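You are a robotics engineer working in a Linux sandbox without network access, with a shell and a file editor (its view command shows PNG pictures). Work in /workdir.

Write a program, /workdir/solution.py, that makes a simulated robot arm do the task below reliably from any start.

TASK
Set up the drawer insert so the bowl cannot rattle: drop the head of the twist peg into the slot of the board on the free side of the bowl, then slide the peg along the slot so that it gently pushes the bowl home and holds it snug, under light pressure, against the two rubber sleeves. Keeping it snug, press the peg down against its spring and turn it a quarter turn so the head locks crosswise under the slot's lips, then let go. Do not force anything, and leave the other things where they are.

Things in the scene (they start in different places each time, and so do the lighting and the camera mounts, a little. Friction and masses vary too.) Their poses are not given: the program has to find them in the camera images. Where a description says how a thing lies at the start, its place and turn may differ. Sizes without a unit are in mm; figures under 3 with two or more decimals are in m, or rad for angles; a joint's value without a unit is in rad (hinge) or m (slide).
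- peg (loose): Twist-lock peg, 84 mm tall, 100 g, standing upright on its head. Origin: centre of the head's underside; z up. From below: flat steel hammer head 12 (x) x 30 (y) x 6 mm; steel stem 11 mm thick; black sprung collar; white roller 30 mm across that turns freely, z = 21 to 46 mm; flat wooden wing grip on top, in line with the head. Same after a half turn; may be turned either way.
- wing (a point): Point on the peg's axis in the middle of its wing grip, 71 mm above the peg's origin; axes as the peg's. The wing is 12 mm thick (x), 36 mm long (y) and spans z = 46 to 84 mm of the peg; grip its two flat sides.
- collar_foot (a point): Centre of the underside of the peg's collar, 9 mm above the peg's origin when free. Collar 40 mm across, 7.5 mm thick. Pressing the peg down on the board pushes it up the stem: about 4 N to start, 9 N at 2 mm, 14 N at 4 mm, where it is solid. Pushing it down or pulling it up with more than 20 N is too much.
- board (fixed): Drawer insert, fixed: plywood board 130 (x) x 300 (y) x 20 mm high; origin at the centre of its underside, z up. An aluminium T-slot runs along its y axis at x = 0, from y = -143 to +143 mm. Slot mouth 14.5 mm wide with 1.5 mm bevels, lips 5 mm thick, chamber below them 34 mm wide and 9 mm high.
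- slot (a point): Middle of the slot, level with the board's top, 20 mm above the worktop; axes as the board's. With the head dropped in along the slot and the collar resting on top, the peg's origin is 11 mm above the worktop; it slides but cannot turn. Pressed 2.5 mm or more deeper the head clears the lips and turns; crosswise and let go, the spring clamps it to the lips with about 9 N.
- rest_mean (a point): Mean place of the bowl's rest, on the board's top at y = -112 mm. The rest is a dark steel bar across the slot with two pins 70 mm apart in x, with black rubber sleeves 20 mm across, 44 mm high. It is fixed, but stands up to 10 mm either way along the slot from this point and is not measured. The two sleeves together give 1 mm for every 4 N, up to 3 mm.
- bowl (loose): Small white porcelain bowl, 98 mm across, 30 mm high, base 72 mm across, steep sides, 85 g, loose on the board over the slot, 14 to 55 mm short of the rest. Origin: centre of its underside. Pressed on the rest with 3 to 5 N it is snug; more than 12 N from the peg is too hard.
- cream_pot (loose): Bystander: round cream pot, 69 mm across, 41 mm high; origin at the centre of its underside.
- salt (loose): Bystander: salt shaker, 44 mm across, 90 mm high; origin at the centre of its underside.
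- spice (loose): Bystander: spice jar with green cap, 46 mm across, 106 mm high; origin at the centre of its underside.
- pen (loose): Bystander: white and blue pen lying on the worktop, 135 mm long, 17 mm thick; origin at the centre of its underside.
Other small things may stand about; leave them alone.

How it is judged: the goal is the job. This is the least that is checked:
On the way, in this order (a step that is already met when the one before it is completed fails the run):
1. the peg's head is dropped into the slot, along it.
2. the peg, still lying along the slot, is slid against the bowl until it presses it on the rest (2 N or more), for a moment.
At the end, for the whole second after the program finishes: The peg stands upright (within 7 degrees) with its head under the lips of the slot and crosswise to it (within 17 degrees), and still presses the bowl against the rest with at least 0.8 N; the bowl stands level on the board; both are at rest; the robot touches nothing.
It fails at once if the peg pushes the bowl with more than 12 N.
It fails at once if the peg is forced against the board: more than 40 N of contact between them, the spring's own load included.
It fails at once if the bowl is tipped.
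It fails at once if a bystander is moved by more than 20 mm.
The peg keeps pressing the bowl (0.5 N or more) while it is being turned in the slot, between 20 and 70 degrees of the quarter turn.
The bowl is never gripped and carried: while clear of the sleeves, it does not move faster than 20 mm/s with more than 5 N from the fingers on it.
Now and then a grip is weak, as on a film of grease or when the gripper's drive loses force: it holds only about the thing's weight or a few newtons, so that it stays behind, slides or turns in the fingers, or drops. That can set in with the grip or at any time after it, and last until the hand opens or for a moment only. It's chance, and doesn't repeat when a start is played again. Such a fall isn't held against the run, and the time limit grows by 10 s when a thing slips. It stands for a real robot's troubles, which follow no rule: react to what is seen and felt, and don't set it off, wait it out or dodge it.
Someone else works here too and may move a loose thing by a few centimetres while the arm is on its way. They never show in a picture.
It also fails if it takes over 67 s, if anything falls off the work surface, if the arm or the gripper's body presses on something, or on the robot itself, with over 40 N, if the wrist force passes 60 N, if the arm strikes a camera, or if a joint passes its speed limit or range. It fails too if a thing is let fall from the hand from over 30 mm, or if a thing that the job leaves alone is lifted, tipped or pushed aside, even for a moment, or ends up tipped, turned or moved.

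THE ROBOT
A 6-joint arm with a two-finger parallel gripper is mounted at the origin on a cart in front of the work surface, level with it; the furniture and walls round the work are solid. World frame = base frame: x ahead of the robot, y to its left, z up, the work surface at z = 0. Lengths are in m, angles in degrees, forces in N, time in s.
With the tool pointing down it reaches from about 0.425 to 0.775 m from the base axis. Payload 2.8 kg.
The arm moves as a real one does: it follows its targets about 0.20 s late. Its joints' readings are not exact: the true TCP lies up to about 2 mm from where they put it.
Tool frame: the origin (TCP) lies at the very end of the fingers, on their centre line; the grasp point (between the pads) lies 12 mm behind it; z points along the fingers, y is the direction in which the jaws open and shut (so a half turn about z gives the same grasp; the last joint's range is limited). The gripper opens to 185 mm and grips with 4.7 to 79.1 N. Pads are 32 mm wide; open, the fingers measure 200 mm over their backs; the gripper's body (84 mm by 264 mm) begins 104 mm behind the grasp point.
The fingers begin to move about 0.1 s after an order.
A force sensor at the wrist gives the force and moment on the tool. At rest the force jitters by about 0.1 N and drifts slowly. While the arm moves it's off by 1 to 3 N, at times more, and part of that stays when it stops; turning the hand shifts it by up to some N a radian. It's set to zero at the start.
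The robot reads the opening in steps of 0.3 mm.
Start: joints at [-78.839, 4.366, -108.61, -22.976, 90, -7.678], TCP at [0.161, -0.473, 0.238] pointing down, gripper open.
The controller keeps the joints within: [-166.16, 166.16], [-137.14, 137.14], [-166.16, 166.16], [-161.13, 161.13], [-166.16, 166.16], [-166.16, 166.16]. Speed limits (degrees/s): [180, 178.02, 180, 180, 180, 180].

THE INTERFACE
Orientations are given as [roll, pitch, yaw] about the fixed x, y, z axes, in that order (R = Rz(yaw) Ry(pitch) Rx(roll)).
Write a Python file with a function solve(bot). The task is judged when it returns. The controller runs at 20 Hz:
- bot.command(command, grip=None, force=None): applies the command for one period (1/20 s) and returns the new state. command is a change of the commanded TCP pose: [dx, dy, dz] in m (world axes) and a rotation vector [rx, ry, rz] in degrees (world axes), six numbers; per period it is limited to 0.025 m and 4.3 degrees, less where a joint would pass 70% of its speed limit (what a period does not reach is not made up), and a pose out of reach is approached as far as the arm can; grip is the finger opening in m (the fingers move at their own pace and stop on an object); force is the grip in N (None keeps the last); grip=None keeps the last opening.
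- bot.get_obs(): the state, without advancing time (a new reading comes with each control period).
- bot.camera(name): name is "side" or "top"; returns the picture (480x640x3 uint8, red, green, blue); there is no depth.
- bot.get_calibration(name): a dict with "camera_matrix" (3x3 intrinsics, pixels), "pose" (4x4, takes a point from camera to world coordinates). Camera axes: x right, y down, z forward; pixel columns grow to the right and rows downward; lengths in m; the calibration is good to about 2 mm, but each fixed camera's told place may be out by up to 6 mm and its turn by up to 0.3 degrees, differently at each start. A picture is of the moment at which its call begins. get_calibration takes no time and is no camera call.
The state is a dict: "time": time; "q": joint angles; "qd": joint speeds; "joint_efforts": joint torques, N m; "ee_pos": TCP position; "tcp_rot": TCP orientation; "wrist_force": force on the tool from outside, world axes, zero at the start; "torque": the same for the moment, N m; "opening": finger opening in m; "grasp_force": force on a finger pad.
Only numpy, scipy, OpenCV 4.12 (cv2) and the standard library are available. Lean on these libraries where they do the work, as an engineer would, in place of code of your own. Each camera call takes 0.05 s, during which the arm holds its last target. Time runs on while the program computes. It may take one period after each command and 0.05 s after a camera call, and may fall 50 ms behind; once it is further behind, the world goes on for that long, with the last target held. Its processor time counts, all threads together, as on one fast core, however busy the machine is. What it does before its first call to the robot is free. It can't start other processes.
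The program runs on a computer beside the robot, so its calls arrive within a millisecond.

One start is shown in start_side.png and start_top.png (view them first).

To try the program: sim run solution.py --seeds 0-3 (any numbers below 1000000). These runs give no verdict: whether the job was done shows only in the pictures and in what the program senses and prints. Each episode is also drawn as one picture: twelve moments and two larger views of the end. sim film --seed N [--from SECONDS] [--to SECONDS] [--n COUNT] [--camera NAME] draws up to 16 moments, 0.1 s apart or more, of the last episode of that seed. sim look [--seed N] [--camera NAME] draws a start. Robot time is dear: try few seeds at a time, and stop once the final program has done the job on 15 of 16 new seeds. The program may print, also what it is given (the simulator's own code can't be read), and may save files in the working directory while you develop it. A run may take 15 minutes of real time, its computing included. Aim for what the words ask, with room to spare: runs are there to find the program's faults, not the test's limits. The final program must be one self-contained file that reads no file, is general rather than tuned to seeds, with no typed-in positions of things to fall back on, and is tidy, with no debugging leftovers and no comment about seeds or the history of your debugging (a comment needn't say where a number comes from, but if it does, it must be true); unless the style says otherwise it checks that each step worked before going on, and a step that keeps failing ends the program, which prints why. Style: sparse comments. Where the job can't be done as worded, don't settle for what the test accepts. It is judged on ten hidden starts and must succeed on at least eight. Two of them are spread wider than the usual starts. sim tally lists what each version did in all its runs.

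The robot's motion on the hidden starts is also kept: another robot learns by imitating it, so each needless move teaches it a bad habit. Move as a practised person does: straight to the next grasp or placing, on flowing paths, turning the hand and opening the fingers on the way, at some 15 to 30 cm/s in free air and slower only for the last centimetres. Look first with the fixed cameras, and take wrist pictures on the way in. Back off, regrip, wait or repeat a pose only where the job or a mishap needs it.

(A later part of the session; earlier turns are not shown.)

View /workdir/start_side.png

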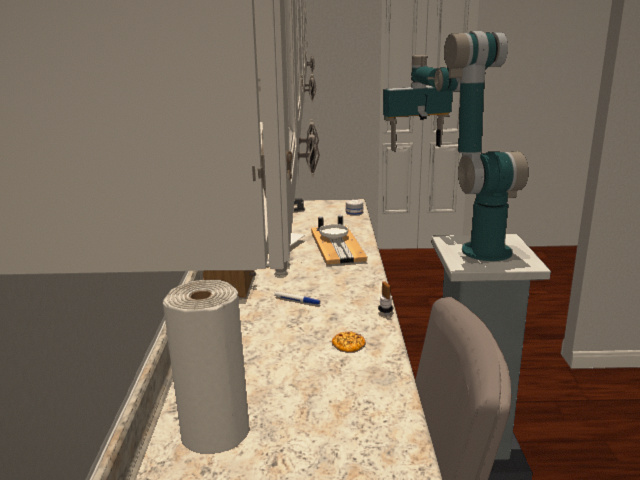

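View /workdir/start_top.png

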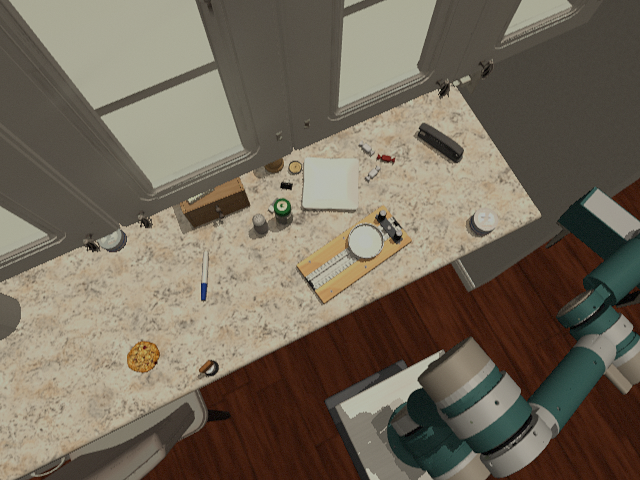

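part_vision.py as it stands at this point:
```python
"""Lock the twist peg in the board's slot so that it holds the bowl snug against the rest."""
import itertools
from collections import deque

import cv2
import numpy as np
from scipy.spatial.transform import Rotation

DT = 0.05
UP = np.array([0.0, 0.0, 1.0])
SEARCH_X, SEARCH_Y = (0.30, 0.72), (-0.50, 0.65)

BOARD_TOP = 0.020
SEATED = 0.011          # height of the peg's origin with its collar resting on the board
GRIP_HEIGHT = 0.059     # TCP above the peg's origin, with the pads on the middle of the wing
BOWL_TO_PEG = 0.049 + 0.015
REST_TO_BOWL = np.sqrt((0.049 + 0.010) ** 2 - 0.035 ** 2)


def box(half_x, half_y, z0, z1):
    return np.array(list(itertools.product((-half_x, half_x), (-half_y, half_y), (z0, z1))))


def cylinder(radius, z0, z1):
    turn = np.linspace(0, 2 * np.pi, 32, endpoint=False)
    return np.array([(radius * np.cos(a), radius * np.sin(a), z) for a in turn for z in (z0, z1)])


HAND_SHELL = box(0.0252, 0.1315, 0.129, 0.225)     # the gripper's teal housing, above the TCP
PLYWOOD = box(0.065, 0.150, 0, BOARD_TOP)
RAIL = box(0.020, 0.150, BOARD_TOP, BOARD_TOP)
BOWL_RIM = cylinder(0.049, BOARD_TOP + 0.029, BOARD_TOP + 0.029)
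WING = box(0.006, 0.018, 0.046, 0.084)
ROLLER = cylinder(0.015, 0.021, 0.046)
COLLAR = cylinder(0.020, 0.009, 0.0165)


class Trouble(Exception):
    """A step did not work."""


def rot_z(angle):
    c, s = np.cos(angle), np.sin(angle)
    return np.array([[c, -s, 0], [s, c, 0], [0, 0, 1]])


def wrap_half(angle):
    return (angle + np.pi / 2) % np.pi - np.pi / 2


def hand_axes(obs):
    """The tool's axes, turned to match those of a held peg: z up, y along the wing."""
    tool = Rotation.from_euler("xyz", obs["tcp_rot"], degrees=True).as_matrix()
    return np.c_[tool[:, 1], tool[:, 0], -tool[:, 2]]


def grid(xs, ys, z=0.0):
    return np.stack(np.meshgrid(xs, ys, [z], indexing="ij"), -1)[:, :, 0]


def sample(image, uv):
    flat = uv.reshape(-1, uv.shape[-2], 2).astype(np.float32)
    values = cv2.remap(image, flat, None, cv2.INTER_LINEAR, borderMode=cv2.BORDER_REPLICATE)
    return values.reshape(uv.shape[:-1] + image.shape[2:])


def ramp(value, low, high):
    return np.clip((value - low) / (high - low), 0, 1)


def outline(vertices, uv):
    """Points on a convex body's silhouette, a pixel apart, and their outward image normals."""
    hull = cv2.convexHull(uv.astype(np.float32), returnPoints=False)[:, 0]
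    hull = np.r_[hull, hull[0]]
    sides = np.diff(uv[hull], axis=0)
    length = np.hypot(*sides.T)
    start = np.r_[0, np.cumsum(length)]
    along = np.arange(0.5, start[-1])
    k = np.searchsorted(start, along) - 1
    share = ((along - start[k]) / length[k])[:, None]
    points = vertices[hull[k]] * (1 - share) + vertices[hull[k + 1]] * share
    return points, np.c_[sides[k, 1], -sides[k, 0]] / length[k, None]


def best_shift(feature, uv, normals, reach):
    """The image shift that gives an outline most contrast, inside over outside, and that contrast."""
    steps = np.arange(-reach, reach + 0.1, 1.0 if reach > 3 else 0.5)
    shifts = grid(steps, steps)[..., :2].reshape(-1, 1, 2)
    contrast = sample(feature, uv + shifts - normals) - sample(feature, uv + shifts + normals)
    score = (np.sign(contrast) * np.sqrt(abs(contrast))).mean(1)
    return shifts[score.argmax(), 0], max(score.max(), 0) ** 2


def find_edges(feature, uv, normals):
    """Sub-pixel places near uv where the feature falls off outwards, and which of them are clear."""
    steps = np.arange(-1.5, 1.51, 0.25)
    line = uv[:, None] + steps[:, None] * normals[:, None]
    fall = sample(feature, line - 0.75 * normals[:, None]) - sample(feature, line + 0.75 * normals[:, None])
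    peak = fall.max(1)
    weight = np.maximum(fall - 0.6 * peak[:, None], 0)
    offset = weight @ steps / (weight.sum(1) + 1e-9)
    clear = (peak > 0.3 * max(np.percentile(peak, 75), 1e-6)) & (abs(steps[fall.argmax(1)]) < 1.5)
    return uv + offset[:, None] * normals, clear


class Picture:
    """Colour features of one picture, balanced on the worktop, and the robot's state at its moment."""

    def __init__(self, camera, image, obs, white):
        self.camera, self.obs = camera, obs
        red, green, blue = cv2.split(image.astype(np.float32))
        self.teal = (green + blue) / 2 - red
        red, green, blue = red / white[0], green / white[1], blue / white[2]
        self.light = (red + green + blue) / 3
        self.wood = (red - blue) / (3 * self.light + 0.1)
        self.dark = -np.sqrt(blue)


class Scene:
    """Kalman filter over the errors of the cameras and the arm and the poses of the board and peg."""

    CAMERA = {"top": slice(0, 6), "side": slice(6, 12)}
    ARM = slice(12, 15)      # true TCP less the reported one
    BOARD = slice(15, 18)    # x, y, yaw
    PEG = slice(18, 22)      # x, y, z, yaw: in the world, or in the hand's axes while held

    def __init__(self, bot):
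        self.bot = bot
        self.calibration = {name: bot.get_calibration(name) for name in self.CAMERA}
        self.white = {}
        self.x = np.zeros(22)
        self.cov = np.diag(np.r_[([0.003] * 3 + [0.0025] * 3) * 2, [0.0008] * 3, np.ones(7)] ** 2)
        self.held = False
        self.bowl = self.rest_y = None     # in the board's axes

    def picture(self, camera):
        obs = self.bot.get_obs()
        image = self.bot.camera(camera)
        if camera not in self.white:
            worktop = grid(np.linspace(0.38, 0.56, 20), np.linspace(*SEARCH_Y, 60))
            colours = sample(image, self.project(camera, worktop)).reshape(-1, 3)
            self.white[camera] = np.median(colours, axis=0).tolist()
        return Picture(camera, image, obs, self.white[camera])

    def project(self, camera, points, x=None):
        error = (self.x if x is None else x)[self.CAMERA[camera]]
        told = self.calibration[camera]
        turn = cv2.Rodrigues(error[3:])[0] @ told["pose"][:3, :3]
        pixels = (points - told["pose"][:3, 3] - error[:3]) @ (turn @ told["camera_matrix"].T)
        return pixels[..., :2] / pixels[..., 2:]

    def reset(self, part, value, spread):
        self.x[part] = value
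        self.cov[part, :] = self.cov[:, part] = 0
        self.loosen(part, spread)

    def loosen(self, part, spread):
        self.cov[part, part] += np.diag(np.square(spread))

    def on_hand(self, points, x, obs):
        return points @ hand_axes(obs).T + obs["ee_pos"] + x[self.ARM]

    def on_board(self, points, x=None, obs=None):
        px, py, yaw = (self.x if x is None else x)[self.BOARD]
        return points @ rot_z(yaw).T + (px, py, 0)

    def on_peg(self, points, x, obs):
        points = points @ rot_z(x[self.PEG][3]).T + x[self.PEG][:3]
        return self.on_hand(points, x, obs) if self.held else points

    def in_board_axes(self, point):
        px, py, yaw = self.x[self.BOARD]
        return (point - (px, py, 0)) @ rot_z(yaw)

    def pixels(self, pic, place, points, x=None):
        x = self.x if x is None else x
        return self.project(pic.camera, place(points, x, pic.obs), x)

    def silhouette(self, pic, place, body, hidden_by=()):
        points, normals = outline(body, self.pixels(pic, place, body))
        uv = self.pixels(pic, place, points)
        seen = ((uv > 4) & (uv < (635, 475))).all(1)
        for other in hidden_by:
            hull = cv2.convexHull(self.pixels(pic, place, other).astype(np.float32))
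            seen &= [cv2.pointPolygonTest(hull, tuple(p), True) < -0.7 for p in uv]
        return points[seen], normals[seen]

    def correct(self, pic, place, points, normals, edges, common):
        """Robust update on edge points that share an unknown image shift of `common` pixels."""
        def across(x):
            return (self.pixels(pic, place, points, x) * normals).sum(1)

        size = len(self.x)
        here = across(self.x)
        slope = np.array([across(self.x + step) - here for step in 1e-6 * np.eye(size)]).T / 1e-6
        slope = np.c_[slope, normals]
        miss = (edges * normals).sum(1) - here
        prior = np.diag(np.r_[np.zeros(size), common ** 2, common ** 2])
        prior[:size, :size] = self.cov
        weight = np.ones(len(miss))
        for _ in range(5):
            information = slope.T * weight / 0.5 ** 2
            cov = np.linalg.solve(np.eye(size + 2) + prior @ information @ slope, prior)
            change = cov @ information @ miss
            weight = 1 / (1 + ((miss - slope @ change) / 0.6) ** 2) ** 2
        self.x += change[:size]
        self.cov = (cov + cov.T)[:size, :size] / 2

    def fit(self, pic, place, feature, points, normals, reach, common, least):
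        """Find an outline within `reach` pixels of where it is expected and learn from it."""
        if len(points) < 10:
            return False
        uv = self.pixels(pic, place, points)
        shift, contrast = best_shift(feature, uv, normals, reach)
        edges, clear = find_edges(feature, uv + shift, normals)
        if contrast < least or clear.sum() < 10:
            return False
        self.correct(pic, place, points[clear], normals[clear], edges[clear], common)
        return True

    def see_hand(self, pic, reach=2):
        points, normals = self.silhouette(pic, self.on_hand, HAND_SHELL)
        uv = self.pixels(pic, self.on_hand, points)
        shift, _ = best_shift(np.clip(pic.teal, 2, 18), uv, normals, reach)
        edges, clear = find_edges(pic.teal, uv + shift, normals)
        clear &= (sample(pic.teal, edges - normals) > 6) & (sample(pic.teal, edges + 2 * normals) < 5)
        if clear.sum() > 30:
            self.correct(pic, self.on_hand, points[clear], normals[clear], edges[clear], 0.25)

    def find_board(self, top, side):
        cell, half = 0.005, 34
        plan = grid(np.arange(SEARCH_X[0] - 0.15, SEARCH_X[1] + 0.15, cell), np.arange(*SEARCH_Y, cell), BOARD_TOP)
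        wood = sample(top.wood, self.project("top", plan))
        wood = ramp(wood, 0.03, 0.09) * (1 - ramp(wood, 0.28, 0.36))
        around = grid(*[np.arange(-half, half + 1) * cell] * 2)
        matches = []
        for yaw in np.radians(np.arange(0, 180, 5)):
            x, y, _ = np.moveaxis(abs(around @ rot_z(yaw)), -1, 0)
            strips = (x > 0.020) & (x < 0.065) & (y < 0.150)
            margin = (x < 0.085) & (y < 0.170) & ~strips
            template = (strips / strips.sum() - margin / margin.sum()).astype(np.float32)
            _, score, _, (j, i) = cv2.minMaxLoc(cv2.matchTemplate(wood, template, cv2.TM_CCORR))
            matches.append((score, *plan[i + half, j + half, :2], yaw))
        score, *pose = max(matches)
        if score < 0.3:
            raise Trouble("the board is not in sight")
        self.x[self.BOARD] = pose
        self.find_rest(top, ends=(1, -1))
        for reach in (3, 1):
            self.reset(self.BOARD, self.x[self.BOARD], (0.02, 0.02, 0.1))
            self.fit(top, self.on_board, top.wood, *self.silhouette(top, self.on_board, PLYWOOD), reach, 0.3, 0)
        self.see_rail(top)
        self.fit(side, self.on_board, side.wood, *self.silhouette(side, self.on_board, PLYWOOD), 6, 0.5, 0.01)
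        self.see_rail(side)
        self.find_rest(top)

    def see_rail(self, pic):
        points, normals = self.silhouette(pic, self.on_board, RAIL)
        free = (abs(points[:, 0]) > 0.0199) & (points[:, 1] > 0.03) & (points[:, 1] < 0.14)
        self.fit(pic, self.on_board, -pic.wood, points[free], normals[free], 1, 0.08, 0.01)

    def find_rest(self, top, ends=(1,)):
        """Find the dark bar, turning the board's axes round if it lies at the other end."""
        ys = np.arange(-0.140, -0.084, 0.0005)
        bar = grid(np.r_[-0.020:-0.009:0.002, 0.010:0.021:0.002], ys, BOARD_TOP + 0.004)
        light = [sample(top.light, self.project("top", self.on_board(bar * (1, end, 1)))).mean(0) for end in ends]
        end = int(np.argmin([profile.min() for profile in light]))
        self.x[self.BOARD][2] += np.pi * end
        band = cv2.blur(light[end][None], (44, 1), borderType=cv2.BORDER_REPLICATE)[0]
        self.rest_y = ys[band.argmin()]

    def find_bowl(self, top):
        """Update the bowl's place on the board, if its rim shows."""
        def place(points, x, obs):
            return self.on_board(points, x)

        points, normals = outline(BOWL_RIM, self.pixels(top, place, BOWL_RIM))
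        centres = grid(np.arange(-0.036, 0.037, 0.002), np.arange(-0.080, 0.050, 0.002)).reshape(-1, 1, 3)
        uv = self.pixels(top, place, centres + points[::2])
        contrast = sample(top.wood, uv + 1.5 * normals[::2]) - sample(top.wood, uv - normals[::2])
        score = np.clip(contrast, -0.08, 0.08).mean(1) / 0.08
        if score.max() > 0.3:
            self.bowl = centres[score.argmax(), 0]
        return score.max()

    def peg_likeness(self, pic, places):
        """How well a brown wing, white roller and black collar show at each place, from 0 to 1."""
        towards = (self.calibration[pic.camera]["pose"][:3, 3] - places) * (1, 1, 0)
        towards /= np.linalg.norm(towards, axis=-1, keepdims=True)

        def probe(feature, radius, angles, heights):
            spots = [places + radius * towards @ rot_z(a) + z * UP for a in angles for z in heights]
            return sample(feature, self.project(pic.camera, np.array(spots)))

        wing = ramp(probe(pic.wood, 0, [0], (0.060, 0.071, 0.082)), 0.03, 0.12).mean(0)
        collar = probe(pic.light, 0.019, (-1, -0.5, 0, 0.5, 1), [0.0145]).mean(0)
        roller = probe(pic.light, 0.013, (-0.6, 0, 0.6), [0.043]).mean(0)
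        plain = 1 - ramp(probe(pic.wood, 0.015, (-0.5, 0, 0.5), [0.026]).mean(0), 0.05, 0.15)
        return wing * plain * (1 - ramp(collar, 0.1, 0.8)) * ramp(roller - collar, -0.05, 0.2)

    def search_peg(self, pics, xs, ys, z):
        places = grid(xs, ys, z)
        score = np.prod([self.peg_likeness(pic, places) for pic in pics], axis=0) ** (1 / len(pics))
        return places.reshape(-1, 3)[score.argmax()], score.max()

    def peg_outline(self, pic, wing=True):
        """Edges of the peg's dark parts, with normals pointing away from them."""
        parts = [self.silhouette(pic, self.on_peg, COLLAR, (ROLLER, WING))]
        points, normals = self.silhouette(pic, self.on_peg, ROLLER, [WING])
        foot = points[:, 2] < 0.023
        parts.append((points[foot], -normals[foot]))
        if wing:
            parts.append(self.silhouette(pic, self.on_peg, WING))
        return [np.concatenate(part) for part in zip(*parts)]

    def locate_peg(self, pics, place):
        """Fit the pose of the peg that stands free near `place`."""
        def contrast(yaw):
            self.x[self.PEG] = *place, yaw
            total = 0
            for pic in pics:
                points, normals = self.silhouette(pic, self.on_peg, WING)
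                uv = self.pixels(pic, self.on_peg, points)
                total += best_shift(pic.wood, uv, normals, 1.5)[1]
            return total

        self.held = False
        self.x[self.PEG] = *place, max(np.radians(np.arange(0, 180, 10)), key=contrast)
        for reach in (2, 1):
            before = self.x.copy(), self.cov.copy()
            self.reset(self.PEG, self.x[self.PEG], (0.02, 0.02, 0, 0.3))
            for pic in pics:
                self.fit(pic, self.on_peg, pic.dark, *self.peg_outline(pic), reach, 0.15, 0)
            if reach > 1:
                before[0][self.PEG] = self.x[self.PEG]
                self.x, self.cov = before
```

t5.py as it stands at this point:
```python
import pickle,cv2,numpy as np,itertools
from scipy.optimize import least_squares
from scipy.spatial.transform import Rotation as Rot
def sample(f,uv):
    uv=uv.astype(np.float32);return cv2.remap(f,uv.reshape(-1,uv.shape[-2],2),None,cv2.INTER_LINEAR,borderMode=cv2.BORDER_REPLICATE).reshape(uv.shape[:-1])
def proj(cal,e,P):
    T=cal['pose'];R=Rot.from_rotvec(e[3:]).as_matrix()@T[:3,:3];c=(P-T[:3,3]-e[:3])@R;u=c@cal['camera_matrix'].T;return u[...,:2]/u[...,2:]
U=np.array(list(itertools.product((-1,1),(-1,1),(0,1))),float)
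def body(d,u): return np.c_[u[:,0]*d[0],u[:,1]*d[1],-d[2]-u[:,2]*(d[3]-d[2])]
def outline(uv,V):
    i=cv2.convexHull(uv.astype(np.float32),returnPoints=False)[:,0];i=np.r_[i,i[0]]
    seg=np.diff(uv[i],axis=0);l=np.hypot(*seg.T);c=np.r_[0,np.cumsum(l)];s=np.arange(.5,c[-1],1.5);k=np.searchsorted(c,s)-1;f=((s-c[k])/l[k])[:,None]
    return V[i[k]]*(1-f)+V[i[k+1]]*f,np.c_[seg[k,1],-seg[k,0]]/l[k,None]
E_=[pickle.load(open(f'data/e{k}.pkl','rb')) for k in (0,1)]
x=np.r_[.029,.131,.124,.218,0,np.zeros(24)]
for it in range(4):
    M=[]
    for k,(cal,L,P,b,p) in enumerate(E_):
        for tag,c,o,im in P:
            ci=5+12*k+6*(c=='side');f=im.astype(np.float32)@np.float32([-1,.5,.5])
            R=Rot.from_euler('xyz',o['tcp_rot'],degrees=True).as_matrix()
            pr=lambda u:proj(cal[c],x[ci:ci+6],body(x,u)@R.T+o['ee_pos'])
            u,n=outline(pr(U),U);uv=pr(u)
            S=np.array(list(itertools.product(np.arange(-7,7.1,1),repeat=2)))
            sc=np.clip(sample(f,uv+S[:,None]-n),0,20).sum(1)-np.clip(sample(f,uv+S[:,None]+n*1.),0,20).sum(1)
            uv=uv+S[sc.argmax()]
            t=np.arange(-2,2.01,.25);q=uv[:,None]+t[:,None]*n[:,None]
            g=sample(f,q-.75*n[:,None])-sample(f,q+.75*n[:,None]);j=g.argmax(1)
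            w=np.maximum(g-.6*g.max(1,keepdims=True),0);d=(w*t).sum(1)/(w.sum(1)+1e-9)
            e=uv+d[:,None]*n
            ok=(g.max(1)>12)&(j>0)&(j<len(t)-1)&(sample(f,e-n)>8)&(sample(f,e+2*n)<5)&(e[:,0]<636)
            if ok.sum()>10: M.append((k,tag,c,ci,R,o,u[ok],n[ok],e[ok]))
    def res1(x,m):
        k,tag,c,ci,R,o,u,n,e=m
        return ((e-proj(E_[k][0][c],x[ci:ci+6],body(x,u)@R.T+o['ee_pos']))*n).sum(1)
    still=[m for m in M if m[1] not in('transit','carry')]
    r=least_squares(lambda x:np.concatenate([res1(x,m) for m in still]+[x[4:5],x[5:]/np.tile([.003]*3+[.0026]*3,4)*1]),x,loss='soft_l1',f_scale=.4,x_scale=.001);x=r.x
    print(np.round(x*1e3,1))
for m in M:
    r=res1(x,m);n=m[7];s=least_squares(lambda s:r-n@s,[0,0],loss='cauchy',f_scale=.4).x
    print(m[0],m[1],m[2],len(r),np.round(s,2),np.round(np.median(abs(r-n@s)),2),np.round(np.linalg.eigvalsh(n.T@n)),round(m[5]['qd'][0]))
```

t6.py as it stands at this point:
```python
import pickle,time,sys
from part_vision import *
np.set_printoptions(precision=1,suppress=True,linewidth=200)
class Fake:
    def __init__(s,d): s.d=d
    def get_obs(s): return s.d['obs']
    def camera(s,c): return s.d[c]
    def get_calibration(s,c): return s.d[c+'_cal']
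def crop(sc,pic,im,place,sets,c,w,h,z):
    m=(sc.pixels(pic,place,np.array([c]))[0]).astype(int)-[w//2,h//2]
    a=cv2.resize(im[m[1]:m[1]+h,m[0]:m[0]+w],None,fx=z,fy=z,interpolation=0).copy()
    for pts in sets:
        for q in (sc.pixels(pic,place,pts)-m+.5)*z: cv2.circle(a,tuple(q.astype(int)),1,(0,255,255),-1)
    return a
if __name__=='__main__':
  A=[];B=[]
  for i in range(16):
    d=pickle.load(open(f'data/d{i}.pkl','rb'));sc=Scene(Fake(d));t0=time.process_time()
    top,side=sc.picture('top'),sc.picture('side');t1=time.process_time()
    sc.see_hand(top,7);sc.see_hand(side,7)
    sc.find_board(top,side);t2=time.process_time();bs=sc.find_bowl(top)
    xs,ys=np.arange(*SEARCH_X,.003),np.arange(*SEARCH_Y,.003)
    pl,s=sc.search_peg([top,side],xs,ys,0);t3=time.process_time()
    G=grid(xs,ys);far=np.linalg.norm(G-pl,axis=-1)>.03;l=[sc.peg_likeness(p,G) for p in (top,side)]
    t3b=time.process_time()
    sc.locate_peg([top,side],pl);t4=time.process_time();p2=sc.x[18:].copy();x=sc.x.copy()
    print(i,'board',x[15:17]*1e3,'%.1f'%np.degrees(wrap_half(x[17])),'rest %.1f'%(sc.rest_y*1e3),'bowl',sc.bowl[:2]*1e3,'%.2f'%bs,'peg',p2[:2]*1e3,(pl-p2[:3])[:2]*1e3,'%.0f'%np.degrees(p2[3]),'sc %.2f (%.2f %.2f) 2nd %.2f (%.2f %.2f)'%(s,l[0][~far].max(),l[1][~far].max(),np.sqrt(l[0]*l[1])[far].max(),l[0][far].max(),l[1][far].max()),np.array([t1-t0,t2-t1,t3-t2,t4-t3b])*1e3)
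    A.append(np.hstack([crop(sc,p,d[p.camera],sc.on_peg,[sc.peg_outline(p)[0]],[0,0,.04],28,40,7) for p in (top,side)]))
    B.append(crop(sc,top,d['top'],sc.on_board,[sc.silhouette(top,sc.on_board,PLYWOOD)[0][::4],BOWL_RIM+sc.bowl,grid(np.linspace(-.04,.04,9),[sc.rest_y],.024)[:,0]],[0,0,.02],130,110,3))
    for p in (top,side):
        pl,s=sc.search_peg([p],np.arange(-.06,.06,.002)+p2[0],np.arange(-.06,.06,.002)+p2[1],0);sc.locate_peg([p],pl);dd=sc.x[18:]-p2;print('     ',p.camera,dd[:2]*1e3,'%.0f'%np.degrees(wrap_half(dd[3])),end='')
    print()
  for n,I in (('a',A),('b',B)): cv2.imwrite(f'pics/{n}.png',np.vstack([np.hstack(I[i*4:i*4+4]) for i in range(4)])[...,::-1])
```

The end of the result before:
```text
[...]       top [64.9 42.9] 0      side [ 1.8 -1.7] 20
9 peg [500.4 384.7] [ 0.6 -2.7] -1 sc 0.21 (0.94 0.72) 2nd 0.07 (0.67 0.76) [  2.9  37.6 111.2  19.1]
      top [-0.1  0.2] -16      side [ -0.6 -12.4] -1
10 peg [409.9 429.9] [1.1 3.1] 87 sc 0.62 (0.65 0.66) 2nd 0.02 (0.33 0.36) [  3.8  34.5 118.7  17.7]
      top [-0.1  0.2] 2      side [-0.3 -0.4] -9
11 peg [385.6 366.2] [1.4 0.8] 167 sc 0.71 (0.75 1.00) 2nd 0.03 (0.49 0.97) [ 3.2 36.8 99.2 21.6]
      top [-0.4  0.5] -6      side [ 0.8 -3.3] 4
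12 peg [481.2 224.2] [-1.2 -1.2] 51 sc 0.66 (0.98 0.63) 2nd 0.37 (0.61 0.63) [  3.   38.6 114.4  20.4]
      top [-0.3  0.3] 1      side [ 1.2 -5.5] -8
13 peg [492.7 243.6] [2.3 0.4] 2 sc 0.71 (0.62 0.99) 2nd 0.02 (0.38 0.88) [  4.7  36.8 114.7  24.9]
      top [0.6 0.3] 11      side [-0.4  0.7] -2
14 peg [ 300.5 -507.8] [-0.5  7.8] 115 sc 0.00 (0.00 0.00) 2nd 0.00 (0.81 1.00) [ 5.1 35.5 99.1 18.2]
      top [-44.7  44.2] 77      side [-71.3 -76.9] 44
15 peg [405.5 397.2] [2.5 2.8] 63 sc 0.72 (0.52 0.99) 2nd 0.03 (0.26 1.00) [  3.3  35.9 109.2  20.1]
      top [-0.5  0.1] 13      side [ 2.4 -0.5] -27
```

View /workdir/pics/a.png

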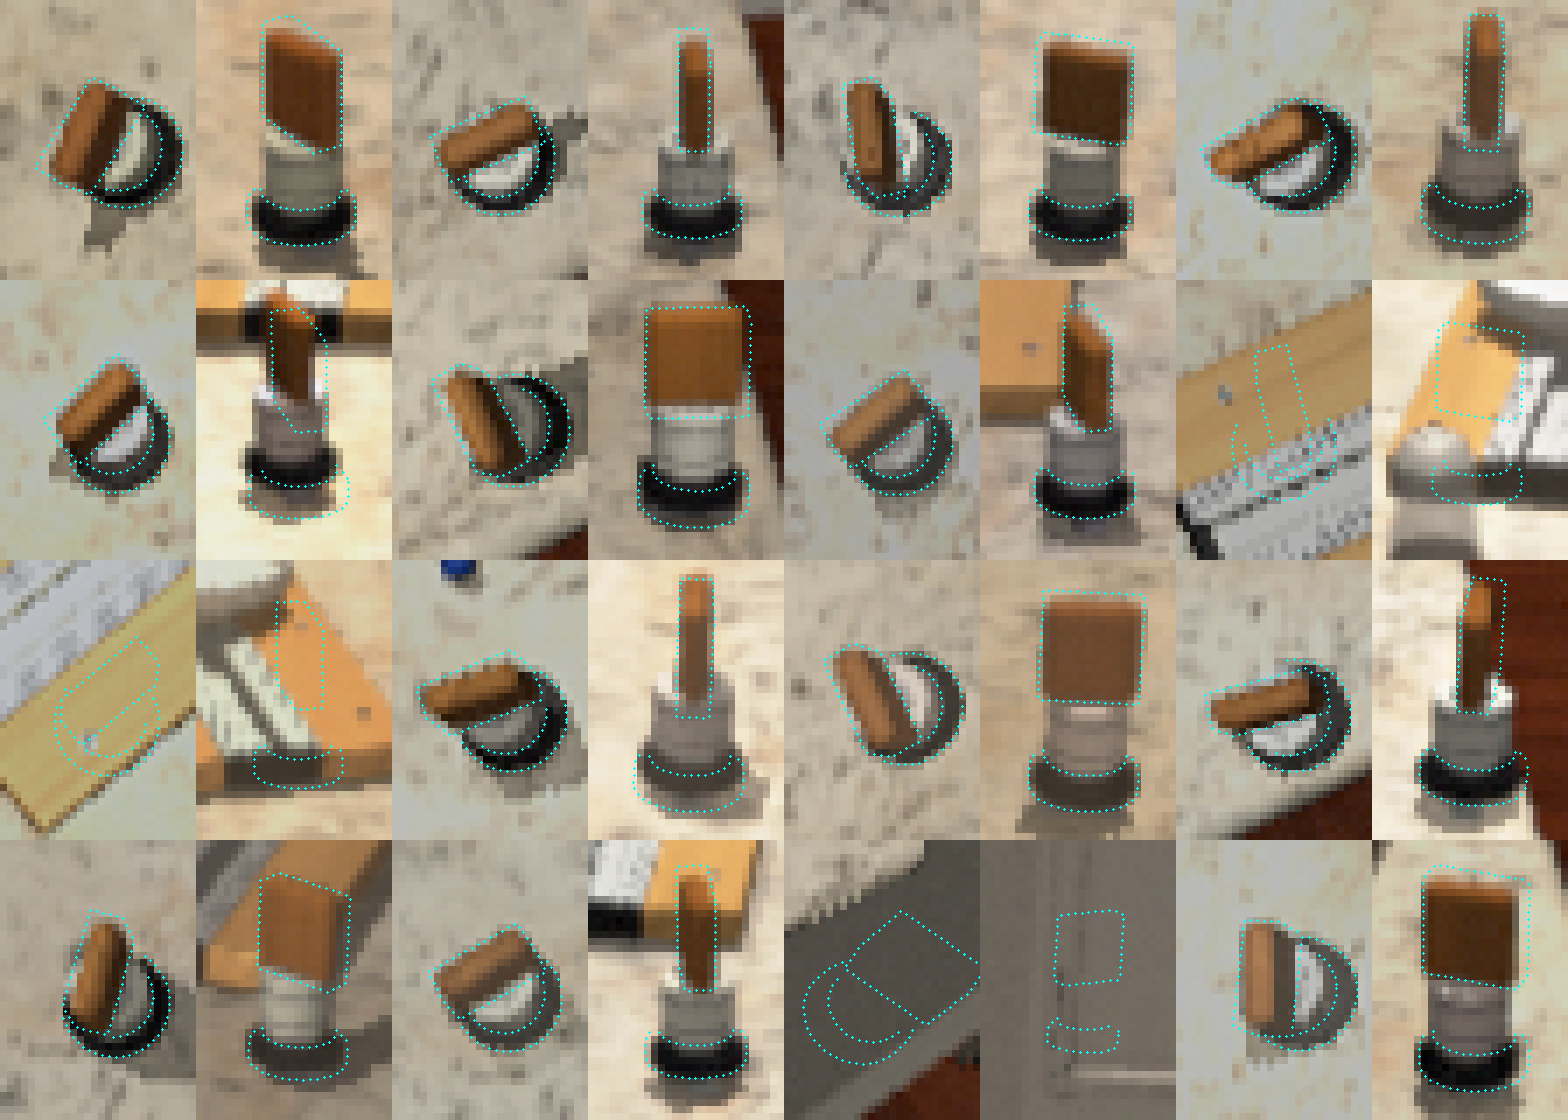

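```bash
cd /workdir; cat > t7.py <<'E'
from t6 import *
A=[]
for i in (0,1,3,4,7,8,9,14):
    d=pickle.load(open(f'data/d{i}.pkl','rb'));sc=Scene(Fake(d))
    top,side=sc.picture('top'),sc.picture('side')
    sc.see_hand(top,7);sc.see_hand(side,7);print(i,sc.x[:15]*1e3)
    a=crop(sc,side,d['side'],sc.on_hand,[sc.silhouette(side,sc.on_hand,HAND_SHELL)[0]],[0,0,.18],90,44,5)
    c=crop(sc,top,d['top'],sc.on_hand,[sc.silhouette(top,sc.on_hand,HAND_SHELL)[0]],[0,0,.18],200,110,2) if 0 else None
    sc.find_board(top,side);print(i,sc.x[:15]*1e3)
    b=crop(sc,side,d['side'],sc.on_board,[sc.silhouette(side,sc.on_board,PLYWOOD)[0],sc.silhouette(side,sc.on_board,RAIL)[0]],[0,0,.02],90,50,5)
    w=cv2.cvtColor(np.clip(side.wood*800+50,0,255).astype(np.uint8),cv2.COLOR_GRAY2BGR)
    c=crop(sc,side,w,sc.on_board,[],[0,0,.02],90,50,5)
    A.append(np.vstack([a,b,c]))
cv2.imwrite('pics/a.png',np.vstack([np.hstack(A[:4]),np.hstack(A[4:])])[...,::-1])
E
python3 t7.py
```

View /workdir/pics/a.png

```text
0 [ 3.3  0.7  0.2  0.7 -2.6  1.6  0.   0.   0.   0.   0.   0.  -0.2 -0.  -0. ]
0 [ 3.5  5.5 11.7  0.6 -4.6 -0.1  2.3  3.1 -1.8  3.4 -0.8  4.  -0.4 -0.6  0.5]
1 [0. 0. 0. 0. 0. 0. 0. 0. 0. 0. 0. 0. 0. 0. 0.]
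1 [-2.4 -2.   8.4 -2.4 -3.3  0.7  2.4  2.3  2.4 -3.4 -2.3  1.5  0.   0.   0. ]
3 [ 5.3  2.6 -1.8  2.4 -3.7  2.2  5.5 -1.1  3.6 -6.6 -0.5  9.1 -0.8 -0.1 -0.1]
3 [  2.7   6.3  10.8   1.3 -13.3  -4.8   4.9   8.1  -2.3  -6.3   8.4  10.9  -0.6  -1.   -1.3]
4 [-1.1  6.7 -3.6  5.8  0.8  0.   5.9 -1.8  3.5 -6.1 -0.6  9.5 -0.3 -0.3  0. ]
4 [-2.2  9.9  5.4  4.9 -8.1 -8.7  2.6  1.2 -0.4 -4.7 10.1 11.6 -0.1 -0.8 -0.9]
7 [ 0.8  5.4 -1.1  4.4 -1.9  0.8  0.   0.   0.   0.   0.   0.  -0.1 -0.4  0.1]
7 [-0.9  9.4 12.4  6.3 -5.7  0.2  0.3 -0.9  4.5 -6.5 -0.2  0.3  0.  -0.6  0.4]
8 [ 0.   6.3 -3.2  5.4 -0.2  0.4 -4.5  0.2  1.3 -2.1  1.2 -7.8  0.3 -0.5  0.1]
8 [-0.4 10.7  9.8  6.5 -2.5 -0.5 -4.5  0.2  1.3 -2.2  1.2 -7.8  0.3 -0.8  0.5]
9 [-3.9  3.1 -1.7  2.7  2.9 -1.4  5.  -1.7  3.6 -6.3 -0.2  7.7 -0.1 -0.1 -0.1]
9 [-5.2  5.1 10.5  4.7 -5.4 -9.2  1.4 -3.   3.  -5.   8.3  9.5  0.2 -0.1  0.1]
14 [-2.1  6.  -2.5  5.   1.  -0.5  4.7 -1.1  2.  -3.8 -0.5  7.5 -0.2 -0.4  0. ]
14 [-3.8  9.  11.8  7.9 -4.  -2.9  1.8 -8.7  6.1 -4.3 -0.2  7.7  0.1 -0.   2.1]
```

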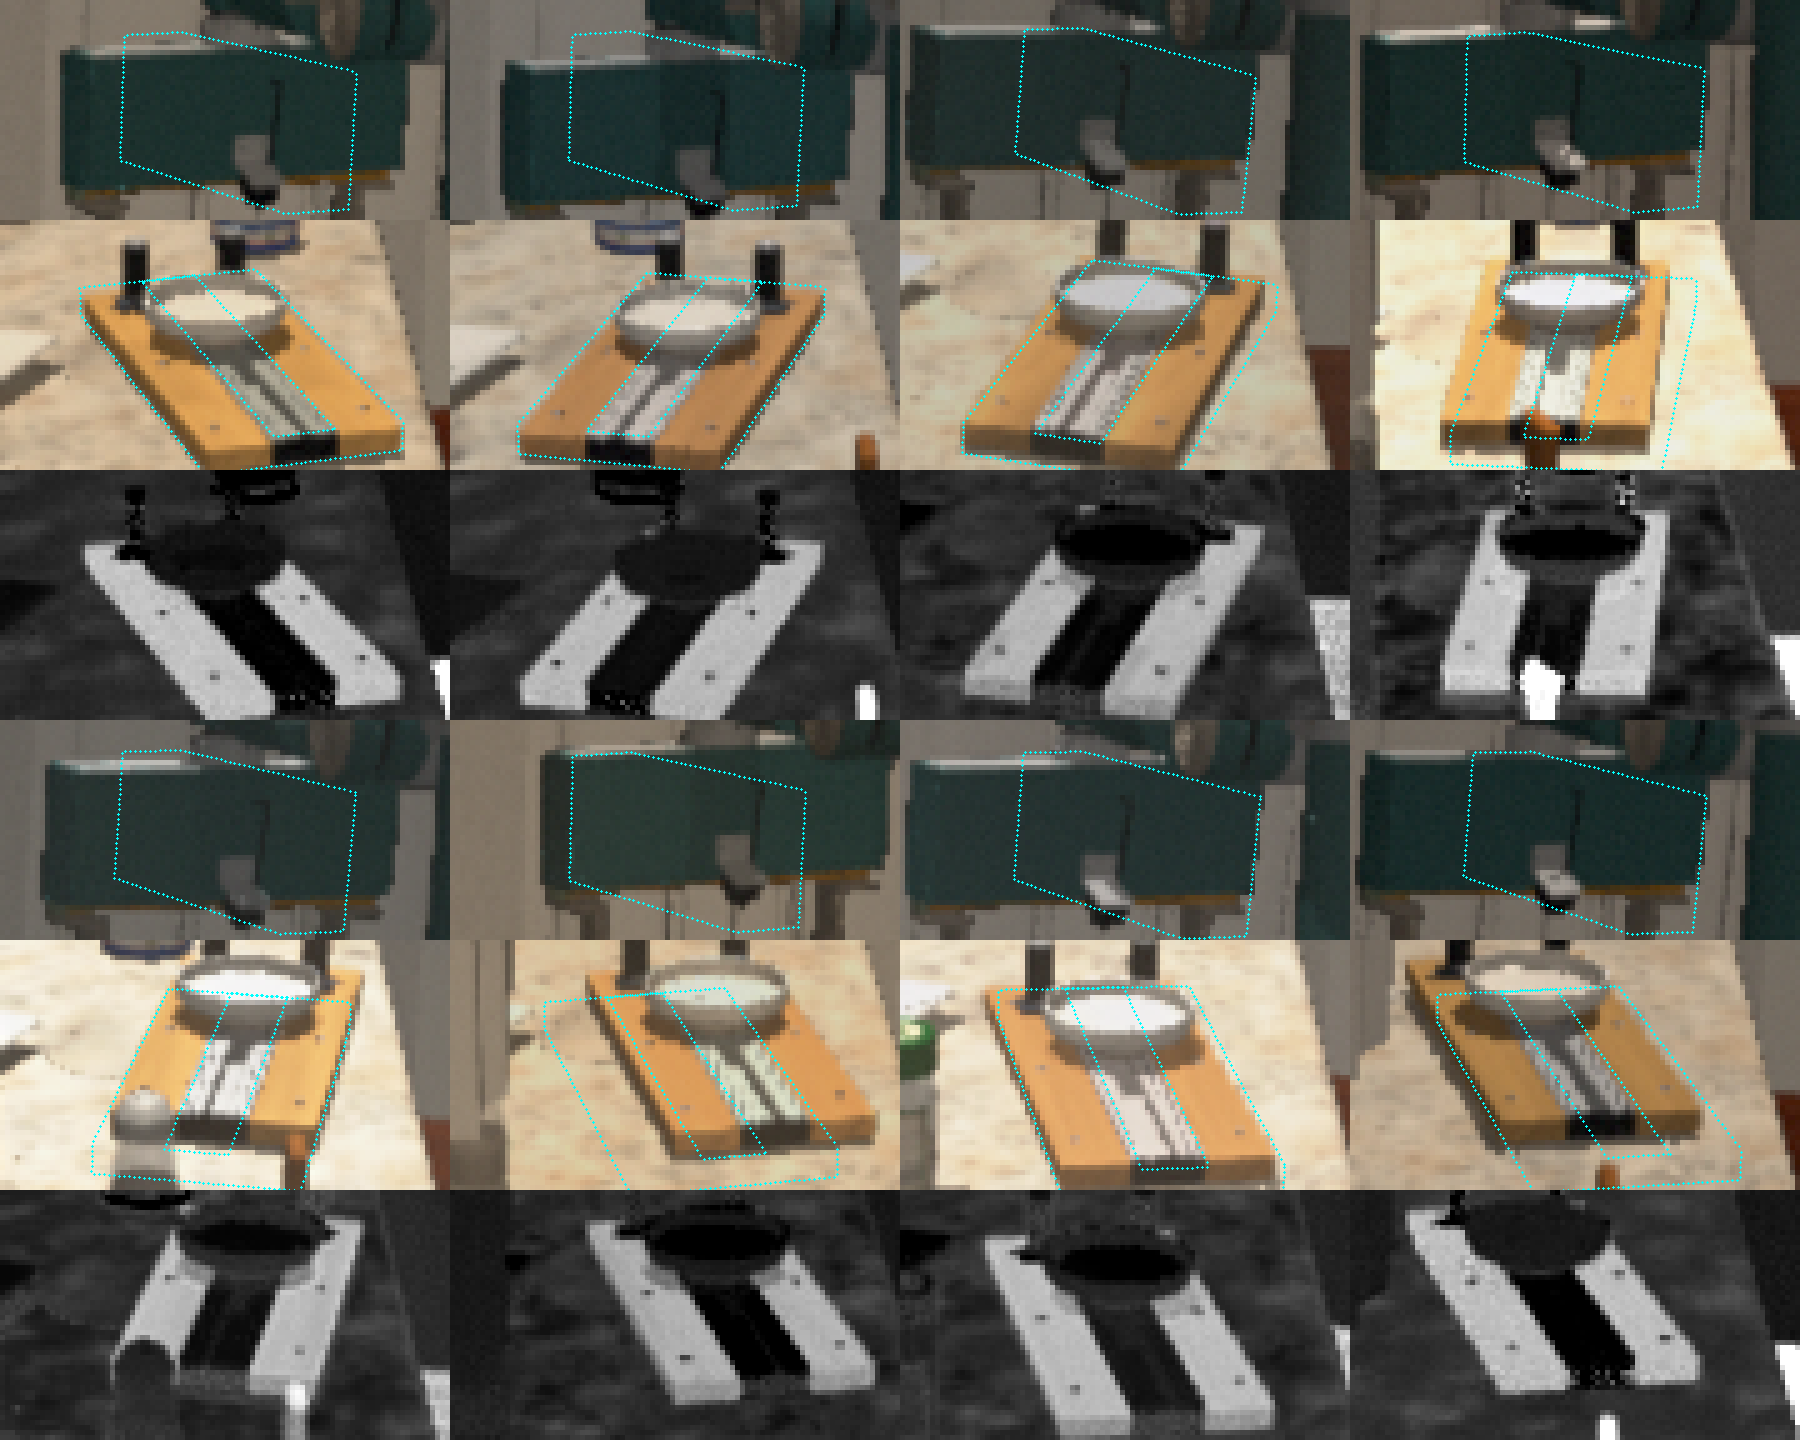

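```bash
cd /workdir; python3 - <<'E'
s=open('part_vision.py').read()
s=s.replace("box(0.0252, 0.1315,","box(0.1315, 0.0252,")
s=s.replace("from scipy.spatial","from scipy.optimize import least_squares\nfrom scipy.spatial")
s=s.replace("2 * np.pi, 32,","2 * np.pi, 24,")
s=s.replace("""ROLLER = cylinder(0.015, 0.021, 0.046)
COLLAR = cylinder(0.020, 0.009, 0.0165)
""","""WING_TOP = box(0.006, 0.018, 0.082, 0.084)
PEG_LAYERS = (cylinder(0.020, 0.009, 0.0165), cylinder(0.015, 0.021, 0.046), cylinder(0.015, 0.046, 0.046),
              WING, WING_TOP)      # collar, roller, roller's top, wing, wing's top: in painting order
""")
s=s.replace("        self.dark = -np.sqrt(blue)\n","").replace("self.camera, self.obs = camera, obs","self.camera, self.image, self.obs = camera, image, obs")
s=s.replace('''class Picture:''','''def depth_inside(polygon, pixels):
    """How far each pixel lies inside the convex hull of `polygon`; negative outside."""
    corners = polygon[cv2.convexHull(polygon.astype(np.float32), returnPoints=False)[:, 0]]
    sides = np.roll(corners, -1, axis=0) - corners
    inward = np.c_[-sides[:, 1], sides[:, 0]] / (np.hypot(*sides.T)[:, None] + 1e-12)
    return (inward @ pixels.T - (inward * corners).sum(1)[:, None]).min(0)


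class Patch:
    """The pixels round some convex layers, to be explained as flat colours over the background."""

    def __init__(self, image, layers, from_row=0):
        corners = np.concatenate(layers)
        low = np.maximum(corners.min(0) - 5, 0).astype(int)
        high = np.minimum(corners.max(0) + 7, image.shape[1::-1]).astype(int)
        crop = np.ascontiguousarray(image[low[1]:high[1], low[0]:high[0]])
        pixels = np.stack(np.meshgrid(np.arange(low[0], high[0]), np.arange(low[1], high[1])), -1)
        near = np.max([depth_inside(layer, pixels.reshape(-1, 2)) for layer in layers], axis=0) > -1.3
        near = near.reshape(crop.shape[:2])
        background = cv2.inpaint(crop, near.astype(np.uint8), 1, cv2.INPAINT_NS)
        near &= pixels[..., 1] >= from_row
        self.pixels, self.colours, self.background = pixels[near], crop[near], background[near]

    def misfit(self, layers):
        uncovered, shares = 1.0, []
        for layer in reversed(layers):
            cover = 0.5 + 0.5 * np.tanh(depth_inside(layer, self.pixels) / 0.6)
            shares.append(uncovered * cover)
            uncovered = uncovered * (1 - cover)
        shares = np.array(shares)
        wanted = np.subtract(self.colours, uncovered[:, None] * self.background)
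        paint = np.linalg.solve(shares @ shares.T + 1e-3 * np.eye(len(shares)), shares @ wanted)
        return (wanted - shares.T @ paint).ravel()


class Picture:''')
a=s.index('    def silhouette');b=s.index('    def fit(')
s=s[:a]+'''    def silhouette(self, pic, place, body):
        points, normals = outline(body, self.pixels(pic, place, body))
        uv = self.pixels(pic, place, points)
        seen = ((uv > 4) & (uv < (635, 475))).all(1)
        return points[seen], normals[seen]

    def update(self, measure, measured, noise, shared=None):
        """Robust Kalman update. Each column of `shared` is an error common to all the measurements."""
        size = len(self.x)
        here = measure(self.x)
        slope = np.array([measure(self.x + step) - here for step in 1e-6 * np.eye(size)]).T / 1e-6
        if shared is not None:
            slope = np.c_[slope, shared]
        prior = np.eye(slope.shape[1])
        prior[:size, :size] = self.cov
        miss, weight = measured - here, 1.0
        for _ in range(5):
            information = slope.T * weight / noise ** 2
            cov = np.linalg.solve(np.eye(len(prior)) + prior @ information @ slope, prior)
            change = cov @ information @ miss
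            weight = 1 / (1 + ((miss - slope @ change) / (2 * noise)) ** 2)
        self.x += change[:size]
        self.cov = (cov + cov.T)[:size, :size] / 2

    def correct(self, pic, place, points, normals, edges, common):
        """Learn from edge points, which may share an image shift of `common` pixels and a swelling."""
        self.update(lambda x: (self.pixels(pic, place, points, x) * normals).sum(1), (edges * normals).sum(1),
                    0.35, np.c_[common * normals, np.full(len(points), 0.4)])

'''+s[b:]
a=s.index('    def peg_outline')
s=s[:a]+'''    def peg_layers(self, pic, yaw):
        x = self.x.copy()
        x[self.PEG][3] = yaw
        return [self.pixels(pic, self.on_peg, layer, x) for layer in PEG_LAYERS]

    def match_peg(self, pic, shift=(0, 0)):
        """The image shift that lays the peg's model on the picture. The fingers hide a held peg's wing."""
        layers = self.peg_layers(pic, self.x[self.PEG][3])
        for _ in range(2):
            moved = [layer + shift for layer in layers]
            patch = Patch(pic.image, moved, moved[2][:, 1].max() + 1 if self.held else 0)
            used = layers[:2] if self.held else layers
            shift = least_squares(lambda s: patch.misfit([layer + s for layer in used]), shift,
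                                  method="lm", ftol=1e-3, max_nfev=18).x
        return shift

    def match_yaw(self, pics, shifts, yaws):
        cost = np.zeros(len(yaws))
        for pic, shift in zip(pics, shifts):
            options = [[layer + shift for layer in self.peg_layers(pic, yaw)] for yaw in yaws]
            patch = Patch(pic.image, options[0][:3] + [layers[3] for layers in options])
            cost += np.log([np.square(patch.misfit(layers)).sum() for layers in options])
        self.x[self.PEG][3] = yaws[cost.argmin()]

    def learn_peg(self, pic, pixel):
        self.update(lambda x: self.pixels(pic, self.on_peg, PEG_MIDDLE, x)[0], pixel, 0.2)

    def locate_peg(self, pics, place):
        """Fit the pose of the peg that stands free near `place`."""
        self.held = False
        self.reset(self.PEG, (*place, 0), (0.02, 0.02, 0, 0))
        shifts = np.zeros((len(pics), 2))
        for turns in (np.arange(0, 180, 15), np.arange(-24, 25, 4)):
            self.match_yaw(pics, shifts, self.x[self.PEG][3] + np.radians(turns))
            shifts = [self.match_peg(pic, shift) for pic, shift in zip(pics, shifts)]
        seen = [self.pixels(pic, self.on_peg, PEG_MIDDLE)[0] + shift for pic, shift in zip(pics, shifts)]
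        for pic, pixel in zip(pics, seen):
            self.learn_peg(pic, pixel)
'''
s=s.replace("\n\nclass Trouble","PEG_MIDDLE = np.array([[0, 0, 0.03]])\n\n\nclass Trouble").replace("order\n\nPEG_M","order\nPEG_M")
open('part_vision.py','w').write(s)
s=open('t6.py').read()
s=s.replace("[sc.peg_outline(p)[0]]","[sc.silhouette(p,sc.on_peg,PEG_LAYERS[k])[0] for k in (0,3)]").replace("'%.2f'%bs,'peg'","'%.2f'%bs,'peg',x[:12]*1e3")
open('t6.py','w').write(s)
E
export OMP_NUM_THREADS=1 OPENBLAS_NUM_THREADS=1; python3 t6.py | sed 's/board.*peg/peg/'
```

View /workdir/pics/a.png

```text
0 peg [ 1.3  2.8  6.9 -3.3 -1.   1.3 -1.4  0.4 -2.5  1.2 -0.2  1.3] [475.1 394. ] [1.9 3. ] 30 sc 0.86 (0.92 0.97) 2nd 0.30 (0.51 1.00) [ 10.7  41.5 139.7  68.5]
      top [-0.1  0.3] 11      side [ 0.  -0.3] -4
1 peg [-0.4 -3.3 -8.8  1.   3.5  3.5 -0.4 -5.2  4.  -1.  -1.5 -0.8] [389.2 225.2] [ 0.8 -2.2] -4 sc 0.87 (0.83 0.95) 2nd 0.10 (0.41 1.00) [  6.6  36.3 114.3  65.7]
      top [-0.1 -0.1] 4      side [0.6 5. ] 0
2 peg [-0.6  1.9 -2.1  4.7  0.3 -1.  -2.3 -4.6 -5.8  3.4  1.   2. ] [502.3 275.9] [ 1.7 -1.9] 71 sc 0.65 (0.70 0.93) 2nd 0.00 (0.34 0.86) [  4.6  40.  113.4  67.1]
      top [-0.3 -0.2] 0      side [0.5 2.5] -22
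3 peg [ 3.8 -1.9 -1.  -0.7  0.1  5.  -1.8 -4.4  4.7  0.5  0.4 -2.5] [409.1 380.2] [1.9 1.8] 0 sc 0.82 (0.89 0.76) 2nd 0.15 (0.58 0.77) [  4.9  37.7 106.4  66.9]
      top [-0.2 -0.3] 1      side [0.3 1.5] 0
4 peg [ 3.1 -5.2 -9.3 -0.3  1.8  3.  -2.6 -5.2  2.4  1.   1.7 -0.6] [501.1 213.4] [2.9 0.6] 19 sc 0.82 (0.75 0.97) 2nd 0.18 (0.48 0.67) [ 4.8 36.  97.6 68.9]
      top [-0.3 -0.2] 0      side [0.3 2.4] -4
5 peg [ -0.6  -3.7 -12.1   0.    2.4   0.5  -3.2  -6.4   5.5  -1.9   4.2  -2.3] [382.1 398.4] [1.9 1.6] 86 sc 0.86 (0.92 0.96) 2nd 0.24 (0.35 0.97) [ 3.2 37.8 90.5 70.7]
      top [-0.2 -0.4] 8      side [0.4 2.9] 0
6 peg [  1.2  -3.3 -13.2   1.5   0.8  -2.2  -3.4  -4.1  -6.8  -2.1   2.4   3.5] [437.1 255.2] [3.9 0.8] 11 sc 0.72 (0.70 0.98) 2nd 0.11 (0.26 0.80) [  4.2  35.7 112.2  67.3]
      top [-0.3  0.1] 8      side [0.8 9.9] 0
7 peg [ 2.3 -2.  -5.2  1.3  4.3 -0.1 -4.9 -6.4 -1.9  0.8  1.4  0. ] [437.  229.8] [ 1.  -0.8] 0 sc 0.77 (0.84 0.75) 2nd 0.25 (0.63 0.70) [  5.2  37.  117.8  60.3]
      top [-0.1 -0.1] 4      side [0.2 1.6] 0
8 peg [ 0.4  3.9 -0.1  1.3  0.4  1.4  0.1 -0.7 -2.6  4.9 -0.1  0.8] [486.4 359.1] [-0.4  1.9] 11 sc 0.57 (0.77 0.61) 2nd 0.03 (0.50 0.69) [  3.8  37.2 114.   62.3]
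      top [0.2 0.1] 8      side [-0.2 -0. ] 0
9 peg [-2.6 -2.3 -3.8  0.6  4.2  2.8 -2.4 -6.2  5.5 -2.2  1.  -4.1] [482.2 374.2] [0.8 1.8] -4 sc 0.73 (0.91 0.71) 2nd 0.00 (0.66 0.77) [  4.7  40.8 127.5  74.1]
      top [-0.1 -0.2] -11      side [0.  4.4] 0
10 peg [ 2.1 -3.3 -4.1  0.5  2.7  2.  -2.5 -6.1  2.6 -0.2  0.1 -0.6] [403.8 406.2] [ 1.2 -0.2] 86 sc 0.54 (0.64 0.68) 2nd 0.01 (0.32 0.36) [  4.6  38.3 122.1  72.2]
      top [-0.1 -0.2] 0      side [0.3 2.2] 0
11 peg [ 3.6 -2.8 -6.9 -3.   3.6  4.2 -0.6 -1.3 -3.6  0.8  0.9 -2.8] [367.8 350.4] [1.2 4.6] 169 sc 0.82 (0.69 1.00) 2nd 0.09 (0.48 0.97) [  5.1  41.5 122.1  70.1]
      top [ 0.  -0.1] 0      side [ 1.2 11.4] 0
12 peg [ 3.2 -1.6 -6.9  0.6 -2.5  0.8 -6.3 -5.5 -1.8  1.4  2.1 -4.1] [462.4 219.9] [2.6 0.1] 60 sc 0.76 (0.97 0.63) 2nd 0.32 (0.64 0.62) [  5.6  38.6 119.6  68.8]
      top [ 0.1 -0.1] 0      side [-0.   0.9] -11
13 peg [  1.4  -4.8 -10.7   0.5   4.4   1.5  -1.   -4.   -0.7   2.1  -1.3   0.7] [482.7 230.8] [ 0.3 -1.8] 4 sc 0.73 (0.59 0.99) 2nd 0.00 (0.35 0.88) [  4.4  41.1 114.7  66.6]
      top [-0.2 -0.1] 4      side [0.5 4.8] 0
14 peg [ 0.1 -2.4 -1.8 -0.2  0.3 -1.4 -4.  -2.8  1.7  2.1  3.5 -2.7] [469.2 319.9] [1.8 2.1] -4 sc 0.82 (0.81 0.96) 2nd 0.14 (0.68 1.00) [  5.4  40.  118.4  58.4]
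      top [0.2 0. ] 5      side [-0.2 -0.1] 0
15 peg [  1.1  -3.8 -12.4  -2.4   1.   -1.   -1.   -5.7   3.3   2.   -0.7   1.7] [403.1 370.9] [1.9 2.1] 75 sc 0.58 (0.51 1.00) 2nd 0.03 (0.27 1.00) [  3.7  46.3 124.1  76.1]
      top [-0.3 -0.1] -4      side [0.9 4.9] 8
```

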